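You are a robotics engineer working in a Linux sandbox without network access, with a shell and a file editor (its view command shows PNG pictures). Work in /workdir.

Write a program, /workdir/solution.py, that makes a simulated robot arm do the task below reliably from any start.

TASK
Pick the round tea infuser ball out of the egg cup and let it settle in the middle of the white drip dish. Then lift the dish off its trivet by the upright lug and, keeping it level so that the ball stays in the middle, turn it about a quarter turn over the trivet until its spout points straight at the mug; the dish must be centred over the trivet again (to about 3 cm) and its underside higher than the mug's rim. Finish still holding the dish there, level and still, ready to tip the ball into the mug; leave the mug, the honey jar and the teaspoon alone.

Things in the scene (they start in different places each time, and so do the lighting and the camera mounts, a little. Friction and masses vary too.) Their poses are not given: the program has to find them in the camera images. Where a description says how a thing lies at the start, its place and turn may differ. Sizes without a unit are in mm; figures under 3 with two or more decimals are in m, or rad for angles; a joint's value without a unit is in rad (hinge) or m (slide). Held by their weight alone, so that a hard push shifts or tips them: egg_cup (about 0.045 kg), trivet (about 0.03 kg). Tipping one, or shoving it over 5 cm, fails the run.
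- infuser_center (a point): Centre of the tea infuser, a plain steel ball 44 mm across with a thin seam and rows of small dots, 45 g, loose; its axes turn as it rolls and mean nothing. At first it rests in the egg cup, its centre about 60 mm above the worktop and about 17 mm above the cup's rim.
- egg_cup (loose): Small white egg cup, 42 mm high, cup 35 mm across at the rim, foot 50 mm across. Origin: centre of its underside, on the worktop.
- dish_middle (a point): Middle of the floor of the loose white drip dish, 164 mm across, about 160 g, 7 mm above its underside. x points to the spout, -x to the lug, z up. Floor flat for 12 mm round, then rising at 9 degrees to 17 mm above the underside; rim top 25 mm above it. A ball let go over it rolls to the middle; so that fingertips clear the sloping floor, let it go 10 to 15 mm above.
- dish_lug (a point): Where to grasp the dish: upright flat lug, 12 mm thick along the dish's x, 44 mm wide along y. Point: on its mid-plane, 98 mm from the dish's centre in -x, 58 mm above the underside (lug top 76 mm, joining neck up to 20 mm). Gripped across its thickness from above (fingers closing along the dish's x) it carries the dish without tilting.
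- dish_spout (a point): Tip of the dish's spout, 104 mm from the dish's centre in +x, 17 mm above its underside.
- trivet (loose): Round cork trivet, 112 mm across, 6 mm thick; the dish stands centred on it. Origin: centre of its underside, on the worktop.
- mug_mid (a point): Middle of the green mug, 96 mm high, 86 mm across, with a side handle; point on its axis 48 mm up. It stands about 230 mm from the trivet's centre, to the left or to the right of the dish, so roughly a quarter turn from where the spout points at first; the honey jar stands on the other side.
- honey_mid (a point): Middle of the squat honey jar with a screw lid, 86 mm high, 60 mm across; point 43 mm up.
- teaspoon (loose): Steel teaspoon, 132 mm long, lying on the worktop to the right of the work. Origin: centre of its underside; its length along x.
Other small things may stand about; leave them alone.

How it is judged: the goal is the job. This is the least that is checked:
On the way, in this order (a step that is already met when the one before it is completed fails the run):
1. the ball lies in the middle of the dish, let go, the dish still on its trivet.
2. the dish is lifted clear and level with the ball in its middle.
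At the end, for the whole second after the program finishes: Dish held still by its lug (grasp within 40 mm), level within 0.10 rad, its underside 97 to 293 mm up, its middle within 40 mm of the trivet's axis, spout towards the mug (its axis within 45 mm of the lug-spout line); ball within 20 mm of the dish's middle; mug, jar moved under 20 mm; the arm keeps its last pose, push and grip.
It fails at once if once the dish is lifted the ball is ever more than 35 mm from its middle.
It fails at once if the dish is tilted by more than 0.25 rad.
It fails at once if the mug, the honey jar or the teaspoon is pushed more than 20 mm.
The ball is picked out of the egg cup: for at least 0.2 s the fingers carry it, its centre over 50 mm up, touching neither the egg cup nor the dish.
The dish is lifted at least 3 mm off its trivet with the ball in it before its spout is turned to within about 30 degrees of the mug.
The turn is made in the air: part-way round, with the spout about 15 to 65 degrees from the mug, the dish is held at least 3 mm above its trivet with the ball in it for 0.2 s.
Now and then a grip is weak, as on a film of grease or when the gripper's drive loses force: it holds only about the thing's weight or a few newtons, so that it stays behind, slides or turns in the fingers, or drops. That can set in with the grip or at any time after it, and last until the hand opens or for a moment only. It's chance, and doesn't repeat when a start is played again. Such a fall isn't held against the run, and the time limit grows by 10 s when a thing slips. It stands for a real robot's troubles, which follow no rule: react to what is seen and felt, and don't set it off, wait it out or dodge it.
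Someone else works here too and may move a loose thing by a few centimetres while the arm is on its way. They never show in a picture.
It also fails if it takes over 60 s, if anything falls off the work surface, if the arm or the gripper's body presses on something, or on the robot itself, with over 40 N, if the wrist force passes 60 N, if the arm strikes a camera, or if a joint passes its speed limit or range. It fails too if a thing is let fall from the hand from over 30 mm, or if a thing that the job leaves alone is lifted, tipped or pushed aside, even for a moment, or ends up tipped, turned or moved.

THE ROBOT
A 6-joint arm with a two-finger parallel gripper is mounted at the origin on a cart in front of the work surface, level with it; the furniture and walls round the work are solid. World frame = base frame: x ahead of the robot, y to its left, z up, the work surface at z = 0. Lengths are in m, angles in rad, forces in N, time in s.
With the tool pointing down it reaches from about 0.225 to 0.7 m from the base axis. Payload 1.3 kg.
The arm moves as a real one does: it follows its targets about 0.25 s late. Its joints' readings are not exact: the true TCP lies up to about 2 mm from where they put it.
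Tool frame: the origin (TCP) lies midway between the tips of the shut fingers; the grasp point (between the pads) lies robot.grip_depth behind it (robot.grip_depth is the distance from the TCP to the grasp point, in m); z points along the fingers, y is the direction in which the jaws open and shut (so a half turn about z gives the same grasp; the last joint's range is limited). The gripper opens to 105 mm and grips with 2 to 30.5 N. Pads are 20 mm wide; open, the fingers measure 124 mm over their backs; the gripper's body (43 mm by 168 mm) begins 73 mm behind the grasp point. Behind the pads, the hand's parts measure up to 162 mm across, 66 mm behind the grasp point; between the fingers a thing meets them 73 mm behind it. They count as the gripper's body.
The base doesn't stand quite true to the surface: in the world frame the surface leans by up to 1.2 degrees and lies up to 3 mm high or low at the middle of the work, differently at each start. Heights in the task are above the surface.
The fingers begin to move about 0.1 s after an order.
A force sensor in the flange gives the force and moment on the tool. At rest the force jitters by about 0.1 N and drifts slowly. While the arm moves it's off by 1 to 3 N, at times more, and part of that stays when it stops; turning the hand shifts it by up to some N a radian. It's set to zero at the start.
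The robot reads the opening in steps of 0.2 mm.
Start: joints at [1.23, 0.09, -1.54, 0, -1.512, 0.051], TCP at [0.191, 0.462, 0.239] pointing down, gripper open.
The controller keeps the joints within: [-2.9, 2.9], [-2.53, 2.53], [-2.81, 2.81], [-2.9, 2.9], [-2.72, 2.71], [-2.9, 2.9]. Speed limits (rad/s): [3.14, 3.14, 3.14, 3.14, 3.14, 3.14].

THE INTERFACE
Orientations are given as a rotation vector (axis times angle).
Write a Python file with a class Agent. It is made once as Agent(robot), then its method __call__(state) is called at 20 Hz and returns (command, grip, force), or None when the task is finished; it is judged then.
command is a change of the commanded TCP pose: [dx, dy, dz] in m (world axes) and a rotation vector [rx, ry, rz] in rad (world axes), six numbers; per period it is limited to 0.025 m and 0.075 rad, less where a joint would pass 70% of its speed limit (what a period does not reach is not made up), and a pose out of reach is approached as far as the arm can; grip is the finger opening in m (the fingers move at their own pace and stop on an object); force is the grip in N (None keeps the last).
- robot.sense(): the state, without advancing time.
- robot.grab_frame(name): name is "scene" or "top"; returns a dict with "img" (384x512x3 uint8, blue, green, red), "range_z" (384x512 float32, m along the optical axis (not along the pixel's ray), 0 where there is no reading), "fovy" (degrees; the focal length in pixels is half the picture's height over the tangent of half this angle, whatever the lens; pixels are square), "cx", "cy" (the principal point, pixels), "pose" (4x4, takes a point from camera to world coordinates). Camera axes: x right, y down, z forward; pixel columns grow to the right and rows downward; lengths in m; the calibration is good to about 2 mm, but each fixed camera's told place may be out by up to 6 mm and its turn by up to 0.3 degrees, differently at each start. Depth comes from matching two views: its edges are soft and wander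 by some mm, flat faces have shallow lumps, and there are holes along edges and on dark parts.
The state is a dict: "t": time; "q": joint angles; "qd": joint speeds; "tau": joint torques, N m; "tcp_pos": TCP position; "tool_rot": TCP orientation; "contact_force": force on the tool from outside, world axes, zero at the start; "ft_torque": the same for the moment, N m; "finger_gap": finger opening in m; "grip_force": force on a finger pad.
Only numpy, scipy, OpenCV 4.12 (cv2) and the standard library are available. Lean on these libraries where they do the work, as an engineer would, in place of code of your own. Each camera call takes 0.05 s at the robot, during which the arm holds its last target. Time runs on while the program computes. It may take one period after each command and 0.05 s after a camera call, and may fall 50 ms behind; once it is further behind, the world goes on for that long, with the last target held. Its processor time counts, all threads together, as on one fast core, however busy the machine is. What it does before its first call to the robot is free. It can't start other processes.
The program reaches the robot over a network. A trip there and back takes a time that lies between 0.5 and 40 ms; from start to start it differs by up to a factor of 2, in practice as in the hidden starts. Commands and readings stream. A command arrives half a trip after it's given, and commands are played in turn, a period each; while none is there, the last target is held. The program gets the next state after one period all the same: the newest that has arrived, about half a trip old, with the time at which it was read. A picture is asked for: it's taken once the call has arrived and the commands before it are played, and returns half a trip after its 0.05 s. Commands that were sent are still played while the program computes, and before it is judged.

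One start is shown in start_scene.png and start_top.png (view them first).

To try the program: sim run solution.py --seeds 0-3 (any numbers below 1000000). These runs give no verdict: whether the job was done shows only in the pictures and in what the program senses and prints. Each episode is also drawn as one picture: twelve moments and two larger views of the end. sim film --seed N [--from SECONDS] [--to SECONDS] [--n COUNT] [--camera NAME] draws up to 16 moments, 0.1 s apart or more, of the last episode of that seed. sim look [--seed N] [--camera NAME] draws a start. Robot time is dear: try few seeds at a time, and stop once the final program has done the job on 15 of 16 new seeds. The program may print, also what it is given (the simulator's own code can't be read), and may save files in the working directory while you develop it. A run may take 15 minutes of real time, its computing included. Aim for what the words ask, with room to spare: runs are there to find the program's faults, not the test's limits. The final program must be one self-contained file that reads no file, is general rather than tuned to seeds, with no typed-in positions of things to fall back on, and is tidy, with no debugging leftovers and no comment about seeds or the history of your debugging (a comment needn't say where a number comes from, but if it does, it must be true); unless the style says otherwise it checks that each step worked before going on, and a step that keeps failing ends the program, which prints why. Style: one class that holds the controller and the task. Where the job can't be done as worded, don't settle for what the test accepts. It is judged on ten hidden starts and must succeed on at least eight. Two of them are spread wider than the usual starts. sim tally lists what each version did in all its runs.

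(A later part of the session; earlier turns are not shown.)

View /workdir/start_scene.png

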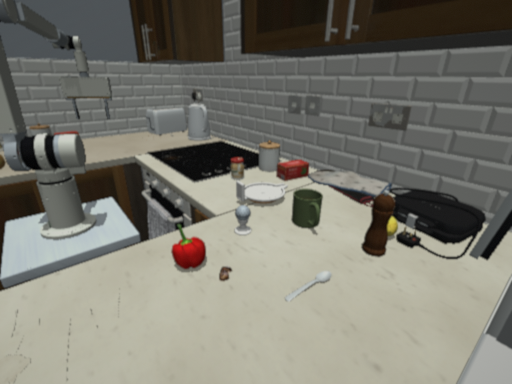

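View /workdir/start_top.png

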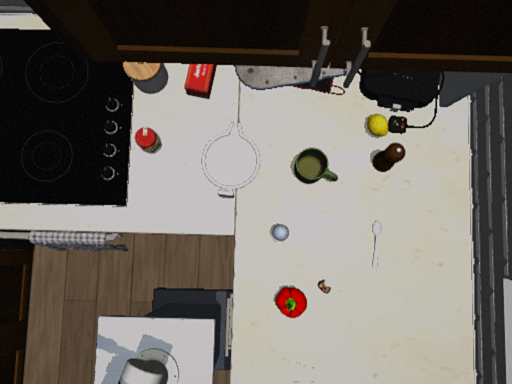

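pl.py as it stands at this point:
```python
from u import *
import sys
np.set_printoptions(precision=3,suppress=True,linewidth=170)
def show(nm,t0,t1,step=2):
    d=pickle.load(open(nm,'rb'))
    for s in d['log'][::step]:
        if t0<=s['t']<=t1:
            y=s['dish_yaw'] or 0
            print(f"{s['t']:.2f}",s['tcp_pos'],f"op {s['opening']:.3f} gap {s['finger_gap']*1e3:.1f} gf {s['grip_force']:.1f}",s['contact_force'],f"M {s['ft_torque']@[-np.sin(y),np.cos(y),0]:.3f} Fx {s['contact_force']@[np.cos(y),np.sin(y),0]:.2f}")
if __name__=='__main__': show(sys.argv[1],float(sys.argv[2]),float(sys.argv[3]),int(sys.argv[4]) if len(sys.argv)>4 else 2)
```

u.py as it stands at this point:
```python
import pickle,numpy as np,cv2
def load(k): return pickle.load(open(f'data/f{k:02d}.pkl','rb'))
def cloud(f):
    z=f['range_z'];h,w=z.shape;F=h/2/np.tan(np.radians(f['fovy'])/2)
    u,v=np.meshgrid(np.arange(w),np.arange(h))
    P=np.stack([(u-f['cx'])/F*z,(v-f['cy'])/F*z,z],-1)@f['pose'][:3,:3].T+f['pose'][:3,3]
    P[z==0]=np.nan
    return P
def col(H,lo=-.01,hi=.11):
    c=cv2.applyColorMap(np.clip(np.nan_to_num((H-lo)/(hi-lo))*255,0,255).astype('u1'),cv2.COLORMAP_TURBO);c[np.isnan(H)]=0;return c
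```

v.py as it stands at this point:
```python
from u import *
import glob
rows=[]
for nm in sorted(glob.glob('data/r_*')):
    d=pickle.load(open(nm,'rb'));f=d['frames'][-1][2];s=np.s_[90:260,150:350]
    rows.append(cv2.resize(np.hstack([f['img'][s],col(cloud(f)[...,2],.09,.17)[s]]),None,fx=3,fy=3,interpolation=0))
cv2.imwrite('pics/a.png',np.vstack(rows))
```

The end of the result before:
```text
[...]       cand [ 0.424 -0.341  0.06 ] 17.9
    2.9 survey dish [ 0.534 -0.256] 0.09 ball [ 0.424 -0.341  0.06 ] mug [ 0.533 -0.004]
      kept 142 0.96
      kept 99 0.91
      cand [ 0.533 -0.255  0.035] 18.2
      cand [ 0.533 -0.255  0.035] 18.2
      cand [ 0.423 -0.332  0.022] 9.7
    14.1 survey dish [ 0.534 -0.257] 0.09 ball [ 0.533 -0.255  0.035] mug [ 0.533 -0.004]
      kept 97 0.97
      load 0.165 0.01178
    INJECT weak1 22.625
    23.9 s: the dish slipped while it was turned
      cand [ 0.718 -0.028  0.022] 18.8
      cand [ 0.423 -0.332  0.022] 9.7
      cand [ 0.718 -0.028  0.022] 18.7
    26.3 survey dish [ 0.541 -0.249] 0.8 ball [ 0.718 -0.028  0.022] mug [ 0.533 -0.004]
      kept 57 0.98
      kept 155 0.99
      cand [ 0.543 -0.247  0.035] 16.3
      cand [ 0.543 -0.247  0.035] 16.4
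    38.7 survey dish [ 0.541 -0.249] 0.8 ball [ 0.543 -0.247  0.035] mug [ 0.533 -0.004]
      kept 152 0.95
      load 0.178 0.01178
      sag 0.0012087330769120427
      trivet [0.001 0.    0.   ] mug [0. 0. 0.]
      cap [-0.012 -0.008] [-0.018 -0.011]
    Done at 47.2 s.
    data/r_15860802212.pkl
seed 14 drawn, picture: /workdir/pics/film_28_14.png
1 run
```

```bash
cd /workdir; sim film --seed 14 --from 22.5 --to 24.8 --n 16; python3 pl.py data/r_15571118943.pkl 6.9 9.2 1;  python3 pl.py data/r_15744052341.pkl 19.8 22.6 2; sim tally; ls -la data | tail -4
```

View /workdir/pics/film_28_14.png

```text
picture: /workdir/pics/part_0_14.png
6.92 [ 0.451 -0.34   0.046] op 0.000 gap 43.1 gf 15.0 [1.054 0.287 0.569] M -0.007 Fx 0.94
6.97 [ 0.451 -0.34   0.046] op 0.000 gap 43.1 gf 15.0 [1.057 0.126 0.462] M -0.011 Fx 0.99
7.02 [ 0.451 -0.34   0.046] op 0.000 gap 43.1 gf 15.0 [0.778 0.132 0.511] M -0.006 Fx 0.72
7.07 [ 0.451 -0.34   0.046] op 0.000 gap 43.1 gf 15.0 [0.677 0.318 0.346] M -0.016 Fx 0.57
7.12 [ 0.451 -0.34   0.046] op 0.000 gap 43.1 gf 15.0 [1.095 0.303 0.503] M 0.007 Fx 0.98
7.17 [ 0.45  -0.34   0.046] op 0.000 gap 43.1 gf 15.0 [0.846 0.065 0.292] M -0.054 Fx 0.80
7.22 [ 0.45  -0.34   0.046] op 0.000 gap 46.9 gf 0.0 [ 0.716 -0.125  0.055] M 0.006 Fx 0.72
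7.27 [ 0.449 -0.339  0.046] op 0.000 gap 49.0 gf 0.0 [ 1.693  0.664 -0.434] M 0.009 Fx 1.46
7.32 [ 0.448 -0.338  0.048] op 0.000 gap 49.6 gf 0.0 [ 0.175 -0.839 -0.404] M 0.014 Fx 0.39
7.37 [ 0.448 -0.338  0.051] op 0.000 gap 49.8 gf 0.0 [ 0.778  0.197 -1.868] M 0.019 Fx 0.70
7.42 [ 0.448 -0.338  0.055] op 0.000 gap 50.0 gf 0.0 [ 0.08  -0.349 -0.45 ] M -0.001 Fx 0.17
7.47 [ 0.449 -0.339  0.059] op 0.000 gap 50.0 gf 0.0 [ 0.529 -0.525  0.064] M -0.003 Fx 0.65
7.52 [ 0.45  -0.339  0.062] op 0.000 gap 50.0 gf 0.0 [-0.365 -0.076 -0.374] M -0.006 Fx -0.33
7.57 [ 0.45  -0.339  0.065] op 0.000 gap 50.0 gf 0.0 [ 0.195 -0.477  0.129] M -0.002 Fx 0.31
7.62 [ 0.451 -0.339  0.066] op 0.000 gap 50.0 gf 0.0 [ 0.387 -0.333 -0.122] M 0.002 Fx 0.46
7.67 [ 0.452 -0.337  0.067] op 0.000 gap 50.0 gf 0.0 [0.643 0.391 0.061] M 0.001 Fx 0.52
7.72 [ 0.454 -0.335  0.068] op 0.000 gap 50.0 gf 0.0 [0.3   0.042 0.357] M 0.012 Fx 0.28
7.77 [ 0.456 -0.333  0.068] op 0.000 gap 50.0 gf 0.0 [ 0.456 -1.896  0.665] M 0.012 Fx 0.93
7.82 [ 0.458 -0.33   0.069] op 0.000 gap 50.0 gf 0.3 [ 0.252 -0.653  1.125] M 0.078 Fx 0.41
7.87 [ 0.461 -0.326  0.069] op 0.000 gap 50.0 gf 0.1 [-0.358 -1.347  0.052] M 0.031 Fx 0.00
7.92 [ 0.465 -0.321  0.07 ] op 0.000 gap 50.0 gf 0.1 [-0.641 -0.847 -1.219] M 0.037 Fx -0.40
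7.97 [ 0.469 -0.316  0.071] op 0.000 gap 50.0 gf 0.0 [0.418 0.865 0.519] M -0.005 Fx 0.18
8.02 [ 0.474 -0.311  0.072] op 0.000 gap 45.0 gf 0.0 [-0.23  -0.144  0.005] M 0.005 Fx -0.18
8.07 [ 0.479 -0.305  0.073] op 0.000 gap 35.9 gf 0.0 [-0.426 -1.897  0.433] M 0.003 Fx 0.08
8.12 [ 0.485 -0.298  0.073] op 0.045 gap 25.3 gf 0.0 [ 0.336 -1.234  0.722] M 0.001 Fx 0.64
8.17 [ 0.49  -0.291  0.073] op 0.045 gap 14.2 gf 0.0 [ 1.408 -0.823  0.138] M 0.003 Fx 1.57
8.22 [ 0.495 -0.284  0.072] op 0.045 gap 5.1 gf 0.0 [ 0.584 -0.592  1.676] M -0.010 Fx 0.72
8.27 [ 0.5   -0.278  0.072] op 0.045 gap 10.1 gf 0.0 [ 1.066 -0.935  0.356] M -0.011 Fx 1.27
8.32 [ 0.503 -0.274  0.071] op 0.045 gap 19.2 gf 0.0 [ 0.908 -0.794  0.606] M -0.007 Fx 1.08
8.37 [ 0.505 -0.27   0.071] op 0.045 gap 29.8 gf 0.0 [ 0.122 -1.072  0.5  ] M -0.017 Fx 0.40
8.42 [ 0.507 -0.268  0.071] op 0.045 gap 39.5 gf 0.0 [ 0.434 -0.644  0.38 ] M 0.006 Fx 0.59
8.47 [ 0.508 -0.267  0.07 ] op 0.045 gap 43.3 gf 0.0 [0.946 0.108 0.2  ] M 0.003 Fx 0.89
8.52 [ 0.508 -0.266  0.07 ] op 0.045 gap 44.7 gf 0.0 [ 0.779 -0.814 -0.328] M -0.001 Fx 0.96
8.57 [ 0.509 -0.265  0.07 ] op 0.045 gap 45.0 gf 0.0 [ 0.431 -0.609 -0.115] M 0.008 Fx 0.57
8.62 [ 0.509 -0.265  0.07 ] op 0.045 gap 45.2 gf 0.0 [ 0.253 -0.536  0.392] M -0.003 Fx 0.38
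8.67 [ 0.509 -0.265  0.071] op 0.045 gap 45.2 gf 0.0 [ 0.564 -0.597  0.255] M 0.003 Fx 0.70
8.72 [ 0.508 -0.264  0.072] op 0.045 gap 45.2 gf 0.0 [ 0.176 -0.133 -0.929] M -0.005 Fx 0.20
8.77 [ 0.508 -0.264  0.076] op 0.045 gap 45.2 gf 0.0 [ 0.544  0.054 -0.68 ] M 0.011 Fx 0.51
8.82 [ 0.508 -0.264  0.083] op 0.045 gap 45.2 gf 0.0 [ 0.491 -0.913 -0.199] M -0.003 Fx 0.71
8.87 [ 0.509 -0.264  0.092] op 0.045 gap 45.2 gf 0.0 [ 2.079 -0.904  0.523] M -0.008 Fx 2.24
8.92 [ 0.509 -0.264  0.101] op 0.045 gap 45.2 gf 0.0 [ 0.341 -1.578  0.734] M -0.006 Fx 0.74
8.97 [ 0.51  -0.264  0.111] op 0.045 gap 45.2 gf 0.0 [ 0.379 -0.369 -0.837] M -0.002 Fx 0.46
9.02 [ 0.51  -0.264  0.12 ] op 0.045 gap 45.2 gf 0.0 [-0.106 -2.121  0.02 ] M 0.008 Fx 0.45
9.07 [ 0.51  -0.264  0.128] op 0.045 gap 45.2 gf 0.0 [ 0.201 -0.615  0.978] M 0.003 Fx 0.35
9.12 [ 0.51  -0.264  0.134] op 0.045 gap 45.2 gf 0.0 [ 0.236 -2.067  0.398] M 0.002 Fx 0.76
9.17 [ 0.51  -0.264  0.138] op 0.045 gap 45.2 gf 0.0 [ 1.223 -0.861  0.369] M -0.012 Fx 1.40
19.89 [ 0.499 -0.188  0.049] op 0.020 gap 34.0 gf 0.0 [5.838 0.28  0.849] M -0.005 Fx 5.79
19.99 [ 0.499 -0.188  0.049] op 0.012 gap 26.4 gf 0.0 [6.156 0.378 0.816] M -0.010 Fx 6.10
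20.09 [ 0.499 -0.188  0.048] op 0.000 gap 18.4 gf 0.0 [5.954 0.259 0.874] M -0.025 Fx 5.91
20.19 [ 0.499 -0.188  0.048] op 0.000 gap 12.0 gf 3.0 [ 5.409 -0.364  1.262] M 0.106 Fx 5.42
20.29 [ 0.499 -0.188  0.048] op 0.000 gap 12.0 gf 3.0 [5.697 0.033 0.694] M 0.092 Fx 5.67
20.39 [ 0.499 -0.188  0.048] op 0.000 gap 12.0 gf 3.0 [ 5.7   -0.004  0.755] M 0.096 Fx 5.68
20.49 [ 0.499 -0.188  0.048] op 0.000 gap 12.0 gf 3.0 [ 6.177 -0.019  1.263] M 0.097 Fx 6.16
20.59 [ 0.499 -0.188  0.048] op 0.000 gap 12.0 gf 3.0 [ 5.885 -0.063  0.809] M 0.088 Fx 5.87
20.69 [ 0.499 -0.188  0.048] op 0.000 gap 12.0 gf 3.0 [ 5.917 -0.219  1.097] M 0.076 Fx 5.91
20.79 [ 0.499 -0.188  0.048] op 0.000 gap 12.0 gf 3.0 [ 5.856 -0.297  0.867] M 0.089 Fx 5.86
20.89 [ 0.499 -0.188  0.048] op 0.000 gap 12.0 gf 3.0 [ 5.844 -0.315  0.9  ] M 0.074 Fx 5.85
20.99 [ 0.499 -0.188  0.048] op 0.000 gap 12.0 gf 3.0 [ 5.854 -0.12   1.016] M 0.074 Fx 5.84
21.09 [ 0.499 -0.188  0.048] op 0.000 gap 12.0 gf 3.0 [ 5.827 -0.395  1.028] M 0.090 Fx 5.84
21.19 [ 0.499 -0.188  0.048] op 0.000 gap 12.0 gf 3.0 [ 5.866 -0.538  1.085] M 0.077 Fx 5.89
21.29 [ 0.499 -0.188  0.048] op 0.000 gap 12.0 gf 3.0 [ 5.899 -0.061  0.882] M 0.096 Fx 5.88
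21.39 [ 0.499 -0.188  0.048] op 0.000 gap 12.0 gf 3.0 [ 5.917 -0.325  1.161] M 0.081 Fx 5.92
21.49 [ 0.499 -0.188  0.048] op 0.000 gap 12.0 gf 3.0 [ 5.971 -0.36   0.844] M 0.090 Fx 5.98
21.59 [ 0.499 -0.188  0.048] op 0.000 gap 12.0 gf 3.0 [ 5.863 -0.14   0.904] M 0.080 Fx 5.85
21.69 [ 0.499 -0.188  0.048] op 0.000 gap 12.0 gf 3.0 [ 5.802 -0.353  0.995] M 0.092 Fx 5.81
21.79 [ 0.499 -0.188  0.048] op 0.000 gap 12.0 gf 3.0 [ 5.886 -0.194  1.048] M 0.082 Fx 5.88
21.89 [ 0.499 -0.188  0.048] op 0.040 gap 12.0 gf 3.0 [ 5.99  -0.447  1.001] M 0.083 Fx 6.01
21.99 [ 0.499 -0.188  0.048] op 0.040 gap 11.8 gf 30.0 [ 6.413 -0.226  0.396] M 0.063 Fx 6.41
22.09 [ 0.499 -0.188  0.048] op 0.040 gap 26.0 gf 0.0 [6.284 0.067 0.706] M -0.015 Fx 6.25
22.19 [ 0.499 -0.188  0.048] op 0.040 gap 38.2 gf 0.0 [ 6.6   -0.076  0.608] M 0.001 Fx 6.58
22.29 [ 0.499 -0.188  0.048] op 0.040 gap 39.7 gf 0.0 [6.495 0.044 0.649] M -0.004 Fx 6.47
22.39 [ 0.498 -0.188  0.048] op 0.040 gap 39.9 gf 0.0 [6.412 0.385 1.441] M -0.028 Fx 6.35
22.49 [ 0.495 -0.187  0.051] op 0.040 gap 40.1 gf 0.0 [ 5.626  0.646 -1.15 ] M 0.007 Fx 5.55
22.59 [ 0.496 -0.187  0.065] op 0.040 gap 40.1 gf 0.0 [ 6.483  0.376 -0.155] M -0.003 Fx 6.43
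version 1, cap.py: 12 runs, on seeds 0-11; peak wrist force 0 N, highest fall 0 mm, largest shift of a thing to be left alone 0 mm
version 2, cap2.py: 1 runs, on seeds 0; peak wrist force 0 N, highest fall 0 mm, largest shift of a thing to be left alone 0 mm
version 3, dev.py: 3 runs, on seeds 0-2; peak wrist force 2 N, highest fall 3 mm, largest shift of a thing to be left alone 4 mm
version 4, dev.py: 8 runs, on seeds 3-10; peak wrist force 2 N, highest fall 5 mm, largest shift of a thing to be left alone 5 mm
version 5, dev.py: 1 runs, on seeds 11; peak wrist force 17 N, highest fall 3 mm, largest shift of a thing to be left alone 66 mm
version 6, dev.py: 1 runs, on seeds 12; peak wrist force 3 N, highest fall 40 mm, largest shift of a thing to be left alone 6 mm
version 7, dev.py: 1 runs, on seeds 13; peak wrist force 2 N, highest fall 1 mm, largest shift of a thing to be left alone 2 mm
version 8, dev.py: 1 runs, on seeds 14; peak wrist force 8 N, highest fall 10 mm, largest shift of a thing to be left alone 2 mm
The program as it stands hasn't run.
-rw-r--r-- 1 agent agent 47140468 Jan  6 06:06 r_15571118943.pkl
-rw-r--r-- 1 agent agent 60836870 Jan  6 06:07 r_15654126175.pkl
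-rw-r--r-- 1 agent agent 51298718 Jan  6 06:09 r_15744052341.pkl
-rw-r--r-- 1 agent agent 67108864 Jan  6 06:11 r_15860802212.pkl
```

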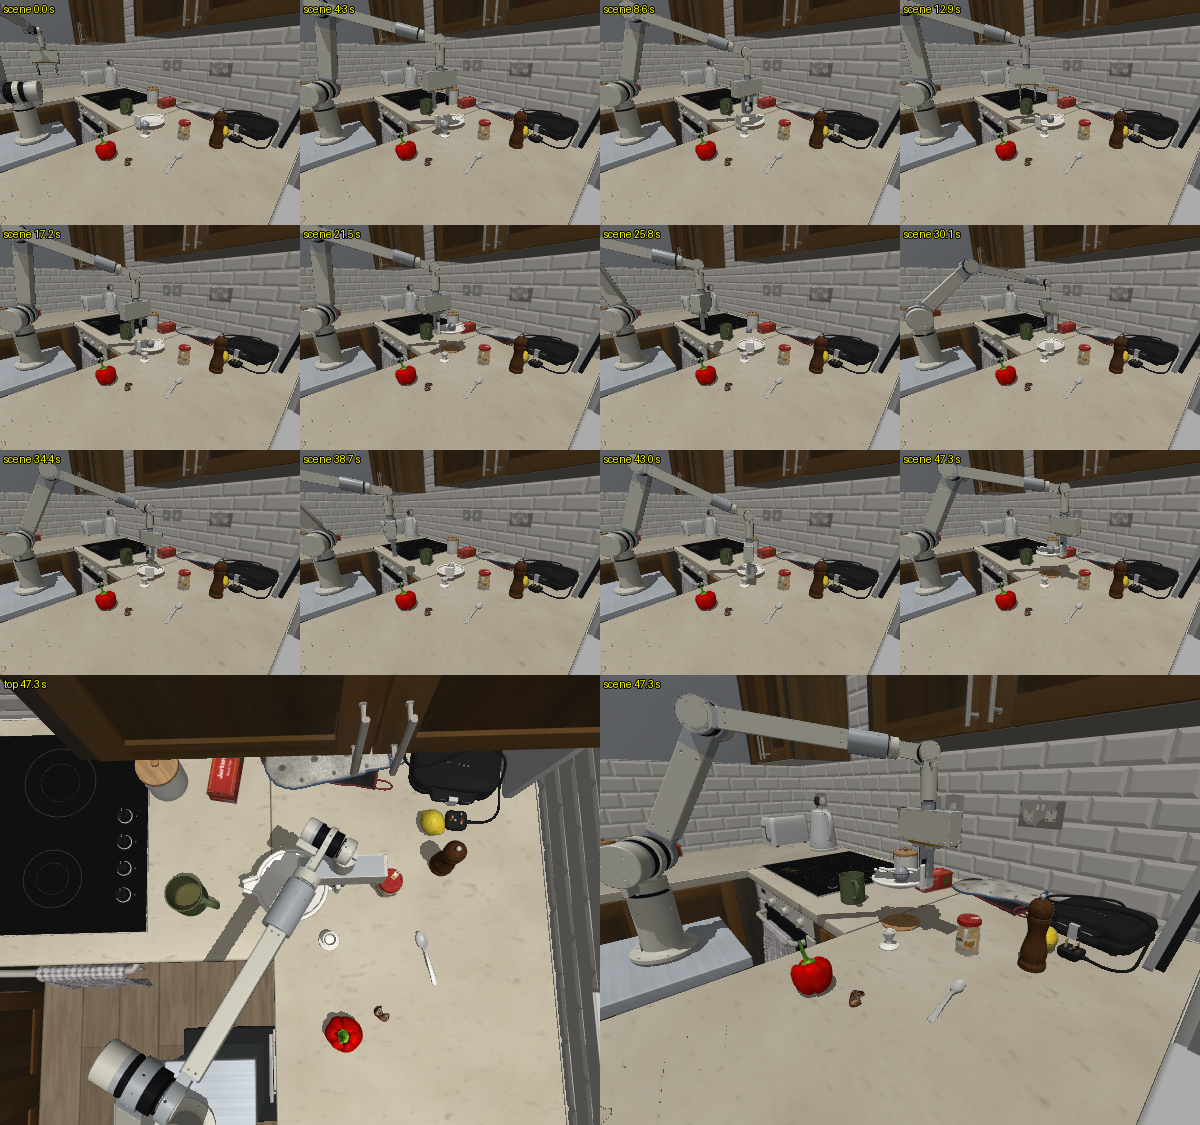

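```bash
cd /workdir; python3 - <<'E'
from u import *
d=pickle.load(open('data/r_15571118943.pkl','rb'))
L=d['log'];F=np.array([s['contact_force'] for s in L]);i=np.argmax(np.linalg.norm(np.diff(F,axis=0),axis=1));print(L[i]['t'])
from pl import show
show('data/r_15571118943.pkl',L[i]['t']-.8,L[i]['t']+.8,1)
T=[(t,f) for t,n,f in d['frames'] if n=='top'];print([round(t,1) for t,f in T])
ts={}
for t,f in T: ts[round(t)]=f
cv2.imwrite('pics/a.png',np.hstack([cv2.resize(f['img'][90:330,110:420],None,fx=1.3,fy=1.3) for f in list(ts.values())[1:]]))
E
```

View /workdir/pics/a.png

View /workdir/pics/film_25_11.png

View /workdir/pics/part_0_14.png

```text
18.1917
17.39 [ 0.562 -0.198  0.07 ] op 0.000 gap 31.7 gf 11.3 [-1.753  0.751 -0.422] M -0.002 Fx -1.89
17.44 [ 0.562 -0.197  0.07 ] op 0.000 gap 31.7 gf 11.3 [-1.7    1.124 -0.194] M 0.005 Fx -1.93
17.49 [ 0.563 -0.197  0.07 ] op 0.000 gap 31.7 gf 11.3 [-1.477  1.248 -0.594] M -0.005 Fx -1.75
17.54 [ 0.563 -0.197  0.07 ] op 0.000 gap 31.7 gf 11.3 [-1.088  0.852 -0.759] M 0.003 Fx -1.27
17.69 [ 0.563 -0.196  0.07 ] op 0.000 gap 31.7 gf 11.3 [-0.732  0.879 -0.585] M -0.015 Fx -0.93
17.74 [ 0.563 -0.196  0.07 ] op 0.000 gap 31.7 gf 11.3 [-0.871  1.029 -0.561] M -0.007 Fx -1.11
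17.79 [ 0.563 -0.196  0.07 ] op 0.000 gap 31.7 gf 11.3 [-0.647  1.256 -0.175] M 0.004 Fx -0.95
17.84 [ 0.563 -0.196  0.069] op 0.000 gap 31.7 gf 11.3 [-1.451  1.022 -0.247] M 0.019 Fx -1.67
17.89 [ 0.564 -0.196  0.068] op 0.000 gap 31.7 gf 11.3 [-2.104  0.787  0.661] M -0.004 Fx -2.24
17.94 [ 0.565 -0.196  0.067] op 0.000 gap 31.7 gf 11.3 [-2.186  1.325  0.811] M -0.005 Fx -2.45
17.99 [ 0.565 -0.197  0.065] op 0.000 gap 31.7 gf 11.3 [-1.586  0.65   0.547] M -0.029 Fx -1.70
18.04 [ 0.566 -0.197  0.061] op 0.000 gap 31.7 gf 11.3 [-1.391  0.843 -0.094] M -0.020 Fx -1.56
18.09 [ 0.565 -0.197  0.057] op 0.000 gap 31.7 gf 11.3 [-2.062  0.915  0.555] M -0.019 Fx -2.23
18.14 [ 0.565 -0.196  0.052] op 0.000 gap 31.7 gf 11.3 [-2.119  0.389  0.588] M -0.014 Fx -2.15
18.19 [ 0.564 -0.196  0.047] op 0.000 gap 31.7 gf 11.3 [-1.955  0.774 -0.355] M -0.003 Fx -2.09
18.24 [ 0.565 -0.197  0.045] op 0.000 gap 31.7 gf 16.6 [-0.891  3.674 15.829] M 0.198 Fx -1.81
18.29 [ 0.567 -0.197  0.045] op 0.000 gap 31.7 gf 17.2 [-3.329  3.242 17.84 ] M 0.368 Fx -4.05
18.34 [ 0.568 -0.197  0.045] op 0.000 gap 31.9 gf 17.1 [-2.7    2.929 17.756] M 0.344 Fx -3.37
18.39 [ 0.568 -0.197  0.045] op 0.000 gap 31.9 gf 16.6 [-2.726  3.264 16.089] M 0.354 Fx -3.48
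18.44 [ 0.568 -0.197  0.045] op 0.000 gap 31.9 gf 16.1 [-2.833  2.362 14.001] M 0.256 Fx -3.35
18.49 [ 0.567 -0.197  0.045] op 0.000 gap 31.7 gf 15.8 [-2.541  2.875 13.552] M 0.211 Fx -3.20
18.54 [ 0.566 -0.196  0.045] op 0.000 gap 31.7 gf 15.5 [-2.154  1.683 13.219] M 0.177 Fx -2.52
18.59 [ 0.566 -0.196  0.045] op 0.000 gap 31.7 gf 15.4 [-2.015  2.157 12.082] M 0.127 Fx -2.50
18.64 [ 0.566 -0.196  0.045] op 0.000 gap 31.7 gf 15.1 [-2.185  1.607 11.372] M 0.118 Fx -2.53
18.69 [ 0.565 -0.196  0.045] op 0.000 gap 31.7 gf 14.8 [-1.691  1.312 10.049] M 0.091 Fx -1.97
18.74 [ 0.565 -0.196  0.045] op 0.064 gap 31.7 gf 14.7 [-1.659  1.824 10.009] M 0.064 Fx -2.07
18.79 [ 0.565 -0.196  0.045] op 0.064 gap 31.7 gf 14.6 [-1.52   1.911  9.842] M 0.061 Fx -1.96
18.84 [ 0.565 -0.196  0.045] op 0.064 gap 31.7 gf 14.5 [-1.794  1.653  9.938] M 0.063 Fx -2.16
18.89 [ 0.564 -0.196  0.044] op 0.064 gap 36.7 gf 0.0 [-1.225  1.231 -0.166] M 0.027 Fx -1.50
18.94 [ 0.564 -0.196  0.044] op 0.064 gap 45.8 gf 0.0 [-1.263  1.29   0.928] M -0.020 Fx -1.55
18.99 [ 0.564 -0.196  0.044] op 0.064 gap 56.2 gf 0.0 [-1.55   1.449  0.741] M -0.014 Fx -1.87
[0.0, 2.9, 2.9, 2.9, 2.9, 2.9, 11.2, 11.2, 11.2, 20.9, 20.9, 20.9, 21.1, 21.1, 21.1, 30.6, 30.6]
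```

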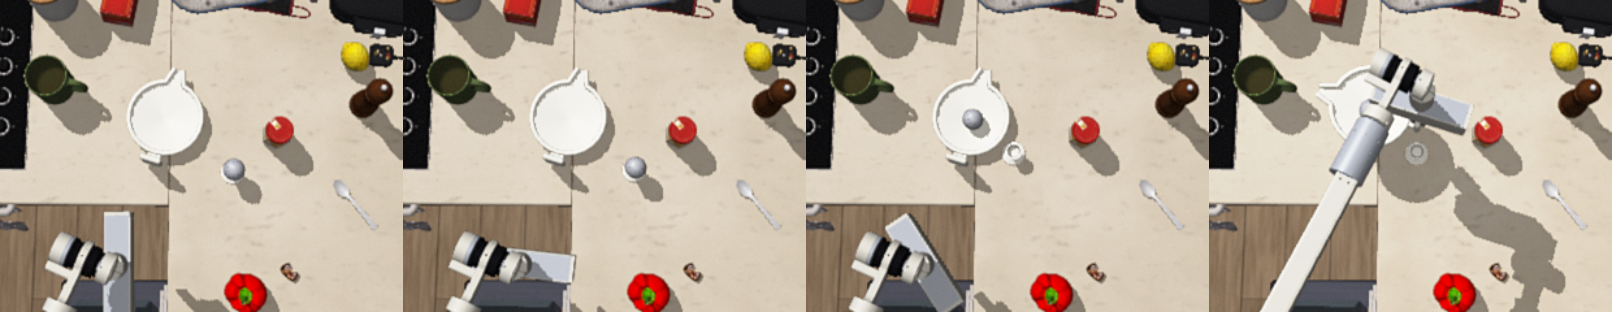

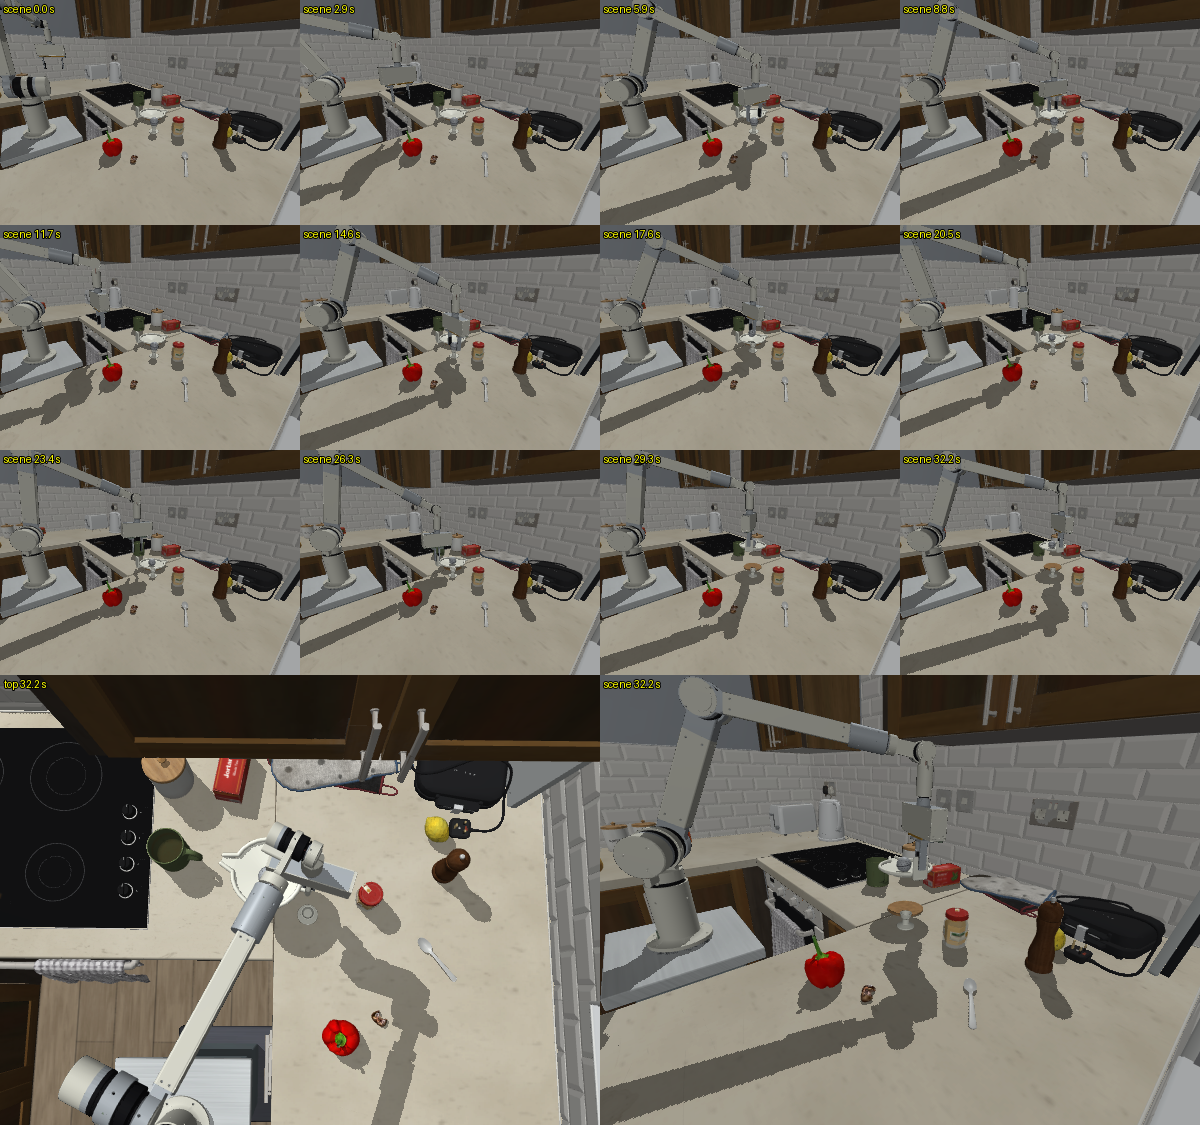

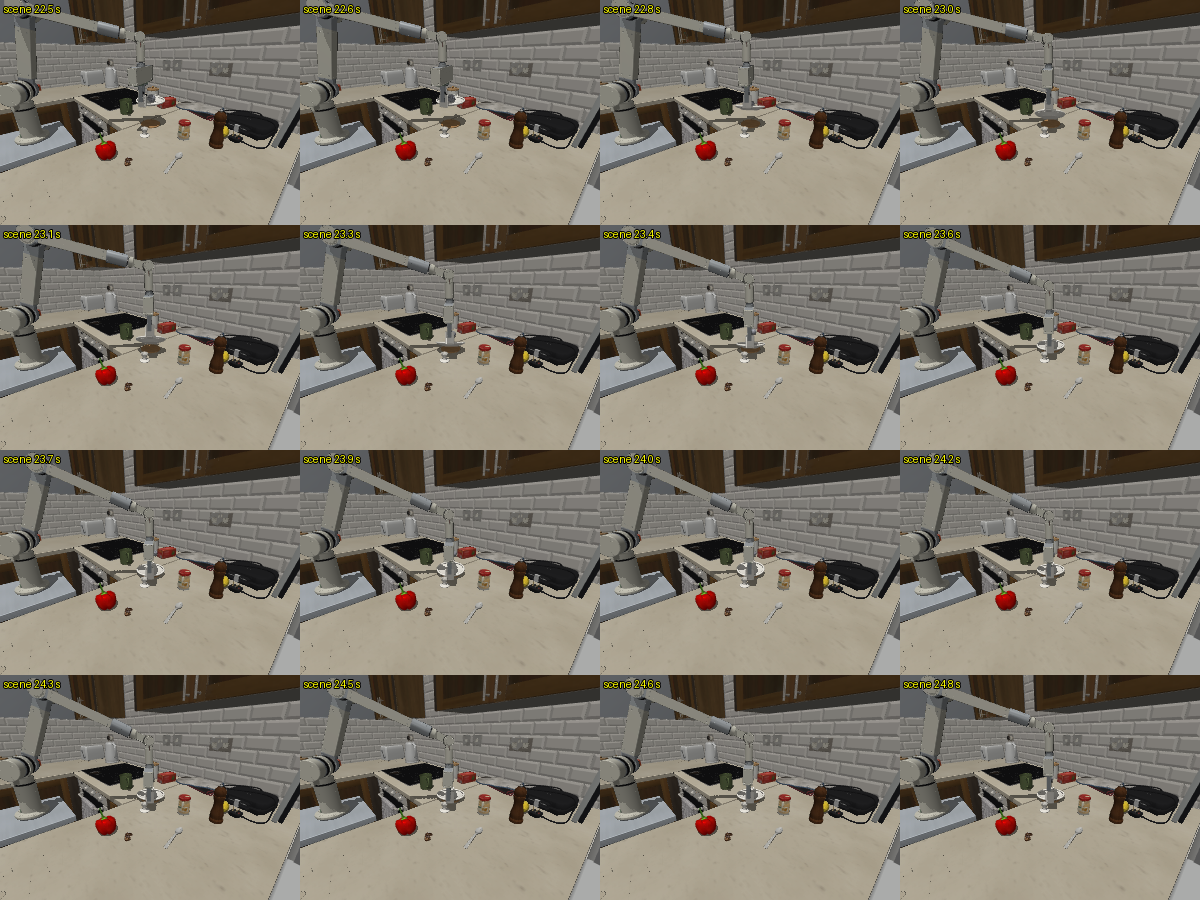

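```bash
cd /workdir; python3 pl.py data/r_15571118943.pkl 13.9 16.8 1; sim film --seed 11 --from 14.6 --to 17 --n 9
```

```text
13.94 [ 0.454 -0.337  0.101] op 0.070 gap 69.9 gf 0.0 [-1.224  1.533  0.965] M -0.009 Fx -1.58
13.99 [ 0.454 -0.337  0.097] op 0.070 gap 69.9 gf 0.0 [-1.009  1.447  1.464] M -0.002 Fx -1.35
14.04 [ 0.454 -0.337  0.093] op 0.070 gap 69.9 gf 0.0 [-1.587  2.525  1.663] M -0.011 Fx -2.19
14.09 [ 0.454 -0.337  0.088] op 0.070 gap 69.9 gf 0.0 [-2.553  2.448  1.29 ] M -0.012 Fx -3.10
14.14 [ 0.454 -0.337  0.082] op 0.070 gap 69.9 gf 0.0 [-2.341  1.587  0.092] M -0.018 Fx -2.67
14.19 [ 0.454 -0.337  0.077] op 0.070 gap 69.9 gf 0.0 [-1.649  0.842  0.364] M -0.012 Fx -1.81
14.24 [ 0.454 -0.337  0.072] op 0.070 gap 69.9 gf 0.0 [-0.982  1.717  1.02 ] M -0.012 Fx -1.39
14.29 [ 0.454 -0.337  0.067] op 0.070 gap 69.9 gf 0.0 [-2.103  1.795  0.542] M -0.027 Fx -2.50
14.34 [ 0.454 -0.337  0.062] op 0.070 gap 69.9 gf 0.0 [-1.934  2.233 -0.183] M 0.002 Fx -2.45
14.39 [ 0.454 -0.337  0.058] op 0.070 gap 69.9 gf 0.0 [-1.733  1.248  0.464] M -0.013 Fx -2.00
14.44 [ 0.454 -0.337  0.055] op 0.070 gap 69.9 gf 0.0 [-2.06   1.874  0.513] M -0.015 Fx -2.47
14.49 [ 0.454 -0.337  0.052] op 0.070 gap 69.9 gf 0.0 [-1.748  0.463  0.44 ] M -0.006 Fx -1.81
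14.54 [ 0.454 -0.337  0.05 ] op 0.070 gap 69.9 gf 0.0 [-1.125  0.196  0.336] M -0.019 Fx -1.14
14.59 [ 0.454 -0.337  0.049] op 0.070 gap 69.9 gf 0.0 [-1.28   1.638  0.775] M 0.009 Fx -1.66
14.64 [ 0.454 -0.337  0.048] op 0.070 gap 69.9 gf 0.0 [-1.324  1.977  1.086] M -0.011 Fx -1.79
14.69 [ 0.454 -0.338  0.048] op 0.070 gap 69.9 gf 0.0 [-1.743  1.972  1.53 ] M -0.024 Fx -2.19
14.74 [ 0.454 -0.338  0.047] op 0.066 gap 69.9 gf 0.0 [-1.634  1.961  1.135] M -0.004 Fx -2.09
14.79 [ 0.455 -0.338  0.047] op 0.062 gap 69.9 gf 0.0 [-1.257  1.614  1.489] M -0.033 Fx -1.63
14.84 [ 0.455 -0.338  0.047] op 0.058 gap 69.9 gf 0.0 [-1.416  2.087  1.473] M -0.017 Fx -1.91
14.89 [ 0.455 -0.338  0.047] op 0.054 gap 67.6 gf 0.0 [-1.607  1.803  1.261] M -0.013 Fx -2.02
14.94 [ 0.454 -0.338  0.047] op 0.050 gap 64.0 gf 0.0 [-1.579  1.712  1.525] M -0.015 Fx -1.97
14.99 [ 0.454 -0.338  0.047] op 0.046 gap 60.2 gf 0.0 [-1.583  1.589  1.12 ] M -0.018 Fx -1.94
15.04 [ 0.454 -0.338  0.047] op 0.042 gap 56.4 gf 0.0 [-1.68   1.326  0.99 ] M -0.024 Fx -1.97
15.09 [ 0.454 -0.338  0.047] op 0.038 gap 52.4 gf 0.0 [-1.583  1.798  1.07 ] M -0.025 Fx -1.99
15.14 [ 0.454 -0.338  0.046] op 0.000 gap 48.5 gf 0.0 [-1.633  1.512  1.204] M -0.015 Fx -1.97
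15.19 [ 0.454 -0.338  0.046] op 0.000 gap 44.5 gf 0.0 [-1.759  1.813  0.979] M -0.015 Fx -2.17
15.24 [ 0.454 -0.338  0.046] op 0.000 gap 43.1 gf 15.0 [-1.735  1.522  1.192] M -0.020 Fx -2.07
15.29 [ 0.454 -0.338  0.046] op 0.000 gap 43.1 gf 15.0 [-1.578  1.414  1.107] M -0.025 Fx -1.89
15.34 [ 0.454 -0.338  0.046] op 0.000 gap 43.1 gf 15.0 [-1.341  1.459  1.165] M -0.022 Fx -1.67
15.39 [ 0.454 -0.338  0.046] op 0.000 gap 43.3 gf 11.2 [-1.818  1.66   1.108] M -0.018 Fx -2.19
15.44 [ 0.454 -0.338  0.046] op 0.000 gap 43.7 gf 2.3 [-1.594  1.558  1.298] M -0.026 Fx -1.94
15.49 [ 0.454 -0.338  0.046] op 0.000 gap 43.7 gf 1.6 [-1.389  1.41   1.102] M -0.062 Fx -1.71
15.54 [ 0.454 -0.337  0.046] op 0.000 gap 43.7 gf 1.5 [-1.303  1.364  0.305] M -0.060 Fx -1.61
15.59 [ 0.453 -0.336  0.047] op 0.000 gap 43.7 gf 1.5 [-0.964  1.187 -0.095] M -0.031 Fx -1.24
15.64 [ 0.452 -0.335  0.048] op 0.000 gap 43.7 gf 1.5 [0.193 1.516 0.422] M 0.007 Fx -0.21
15.69 [ 0.452 -0.335  0.051] op 0.000 gap 43.7 gf 1.5 [-1.389  1.042 -0.48 ] M 0.008 Fx -1.61
15.74 [ 0.452 -0.336  0.055] op 0.000 gap 43.7 gf 1.5 [-1.504  0.7    0.039] M 0.013 Fx -1.63
15.79 [ 0.453 -0.336  0.059] op 0.000 gap 42.8 gf 1.5 [-1.732  1.201  1.465] M -0.002 Fx -1.98
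15.84 [ 0.454 -0.336  0.063] op 0.000 gap 40.7 gf 1.6 [-2.138  1.8    2.111] M 0.008 Fx -2.53
15.89 [ 0.455 -0.336  0.065] op 0.000 gap 38.2 gf 1.6 [-2.152  0.672  2.227] M -0.003 Fx -2.25
15.94 [ 0.456 -0.336  0.067] op 0.000 gap 35.9 gf 1.6 [-1.362  1.067  1.269] M -0.005 Fx -1.59
15.99 [ 0.457 -0.335  0.069] op 0.000 gap 34.0 gf 1.6 [-1.743  0.182  1.789] M -0.004 Fx -1.73
16.04 [ 0.458 -0.333  0.069] op 0.000 gap 32.7 gf 11.9 [-1.897  1.6    0.078] M 0.007 Fx -2.25
16.09 [ 0.459 -0.33   0.069] op 0.000 gap 32.7 gf 11.8 [-1.692  1.809 -0.084] M 0.011 Fx -2.10
16.14 [ 0.462 -0.327  0.069] op 0.000 gap 32.7 gf 11.7 [-2.187  0.275 -0.081] M 0.011 Fx -2.18
16.19 [ 0.465 -0.323  0.069] op 0.000 gap 32.7 gf 11.7 [-2.512  1.645  0.451] M 0.002 Fx -2.85
16.24 [ 0.468 -0.319  0.07 ] op 0.000 gap 32.7 gf 11.7 [-1.19  -0.294 -0.593] M 0.010 Fx -1.07
16.29 [ 0.472 -0.314  0.071] op 0.000 gap 32.7 gf 11.7 [-1.261  0.399  0.893] M 0.003 Fx -1.32
16.34 [ 0.477 -0.308  0.072] op 0.000 gap 32.7 gf 11.7 [-0.962  0.28   0.349] M 0.003 Fx -1.00
16.39 [ 0.482 -0.303  0.073] op 0.000 gap 32.7 gf 11.8 [-1.084  2.229  0.612] M 0.017 Fx -1.62
16.44 [ 0.487 -0.296  0.073] op 0.000 gap 32.7 gf 11.8 [-3.179  1.707  0.639] M 0.017 Fx -3.51
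16.49 [ 0.493 -0.29   0.073] op 0.000 gap 32.7 gf 12.2 [-3.333 -0.441  1.456] M 0.046 Fx -3.11
16.54 [ 0.498 -0.283  0.073] op 0.000 gap 32.7 gf 13.0 [-3.009 -0.645  4.138] M 0.100 Fx -2.74
16.59 [ 0.504 -0.276  0.073] op 0.000 gap 32.7 gf 11.8 [-1.675  0.419  0.451] M 0.003 Fx -1.73
16.64 [ 0.51  -0.268  0.073] op 0.000 gap 32.7 gf 11.8 [-2.516  2.05   0.427] M 0.001 Fx -2.96
16.69 [ 0.515 -0.26   0.072] op 0.000 gap 32.7 gf 11.7 [-2.883  0.98   0.583] M -0.006 Fx -3.04
16.74 [ 0.52  -0.253  0.072] op 0.000 gap 32.7 gf 11.7 [-3.256  1.55   0.239] M -0.000 Fx -3.55
16.79 [ 0.526 -0.246  0.071] op 0.000 gap 31.9 gf 11.5 [-3.168  0.418 -0.759] M -0.002 Fx -3.17
picture: /workdir/pics/part_1_11.png
```

```bash
cd /workdir; cat > v.py <<'E'
from u import *
import glob
from scipy.spatial.transform import Rotation as R
np.set_printoptions(precision=1,suppress=True,linewidth=200)
for nm in sorted(glob.glob('data/r_*'))[3:11]:
    d=pickle.load(open(nm,'rb'));L=d['log'];Rl=R.from_rotvec(d['lean']).inv()
    for lo,hi in((.04,.046),(.01,.014)):
        i=[k for k in range(1,len(L)) if L[k]['opening']==0 and lo<L[k]['finger_gap']<hi and L[k]['pos'][2]>L[k-1]['pos'][2]][0]
        P=Rl.apply([s['tcp_pos'] for s in L[i:i+16]]);r=np.hypot(P[:,0],P[:,1])
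        print('r',(r-r[0])[2:]*1e3,'z',(P[2:,2]-P[0,2])*1e3)
E
python3 v.py
```

```text
r [-0.  -0.  -0.  -0.3 -1.1 -2.3 -3.4 -3.9 -3.5 -2.7 -1.9 -1.2 -0.7 -0.4] z [-0.  -0.  -0.   0.   0.   0.1  1.3  3.9  7.9 12.8 18.  23.2 28.3 33.1]
r [-0.  -0.  -0.  -0.1 -0.6 -1.3 -2.  -2.9 -3.8 -4.1 -3.8 -3.2 -2.4 -1.8] z [-0.  -0.   0.   0.   0.   0.1  0.4  1.2  2.1  3.3  4.9  6.5  8.   9.1]
r [ 0.  -0.   0.  -0.3 -1.2 -2.3 -3.5 -3.9 -3.4 -2.5 -1.7 -1.1 -0.7 -0.4] z [ 0.   0.   0.   0.   0.   0.1  1.1  3.7  7.8 12.8 18.  23.3 28.3 33.1]
r [ 0.   0.   0.  -0.1 -0.6 -1.3 -2.1 -2.9 -3.5 -4.  -3.7 -3.1 -2.4 -1.8] z [-0.  -0.   0.   0.   0.   0.1  0.3  1.   2.2  3.3  4.8  6.4  7.9  9. ]
r [ 0.   0.  -0.1 -1.1 -2.4 -3.7 -3.9 -3.1 -2.1 -1.2 -0.5  0.1  0.9  2.2] z [ 0.   0.   0.   0.   0.1  1.2  4.2  8.4 12.5 16.  18.4 20.  21.4 23.2]
r [ 0.   0.  -0.  -0.1 -0.5 -1.1 -1.7 -2.5 -3.3 -3.9 -3.7 -3.1 -2.3 -1.7] z [0.  0.  0.  0.  0.1 0.1 0.2 1.  2.  2.9 4.3 6.  7.6 8.8]
r [ 0.   0.  -0.  -0.3 -1.2 -2.4 -3.6 -3.9 -3.3 -2.4 -1.7 -1.  -0.6 -0.3] z [ 0.   0.  -0.   0.   0.   0.1  1.1  3.8  7.9 12.9 18.1 23.3 28.4 33.1]
r [ 0.   0.   0.  -0.  -0.5 -1.1 -1.7 -2.5 -3.4 -3.8 -3.5 -2.8 -2.1 -1.5] z [0.  0.  0.  0.  0.  0.1 0.2 0.9 1.8 2.9 4.4 6.2 7.8 9. ]
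r [ 0.   0.  -0.  -0.9 -2.2 -3.6 -3.7 -3.  -2.  -1.2 -0.7 -0.6 -0.6 -0.7] z [ 0.   0.   0.   0.   0.1  1.3  4.2  8.4 12.5 16.  18.4 20.  21.  21.7]
r [-0.  -0.  -0.  -0.  -0.5 -1.1 -1.8 -2.7 -3.6 -4.  -3.4 -2.5 -1.8 -1.2] z [-0.  -0.  -0.   0.   0.   0.1  0.3  1.   1.9  3.1  4.9  6.7  8.3  9.4]
r [-0.  -0.  -0.1 -1.1 -2.5 -3.7 -3.8 -3.  -2.  -1.2 -0.7 -0.3 -0.1  0.2] z [-0.  -0.   0.   0.   0.2  1.5  4.6  8.8 12.8 16.2 18.5 20.1 21.1 21.7]
r [-0.  -0.  -0.  -0.1 -0.6 -1.1 -1.8 -2.7 -3.5 -3.9 -3.6 -2.8 -2.1 -1.5] z [-0.  -0.  -0.   0.   0.   0.1  0.3  1.1  2.   3.1  4.7  6.5  8.   9.2]
r [ 0.  -0.  -0.1 -1.1 -2.5 -3.6 -3.6 -2.8 -1.9 -1.1 -0.6 -0.1  0.3  1. ] z [-0.  -0.   0.   0.   0.1  1.4  4.6  8.8 12.8 16.1 18.5 20.1 21.1 22.1]
r [ 0.   0.   0.  -0.1 -0.6 -1.2 -1.9 -2.6 -3.5 -4.1 -3.9 -3.2 -2.4 -1.8] z [ 0.  -0.   0.   0.   0.   0.1  0.3  1.2  2.1  3.   4.5  6.1  7.7  8.9]
r [-0.  -0.  -0.  -0.2 -1.1 -2.2 -3.4 -3.8 -3.3 -2.5 -1.7 -1.  -0.6 -0.3] z [-0.  -0.  -0.   0.   0.   0.   0.7  3.2  7.3 12.4 17.8 23.1 28.2 33. ]
r [ 0.   0.   0.  -0.1 -0.6 -1.1 -1.8 -2.7 -3.6 -3.7 -3.2 -2.5 -1.8 -1.3] z [0.  0.  0.  0.  0.1 0.1 0.2 0.9 1.8 3.1 4.9 6.7 8.2 9.4]
```

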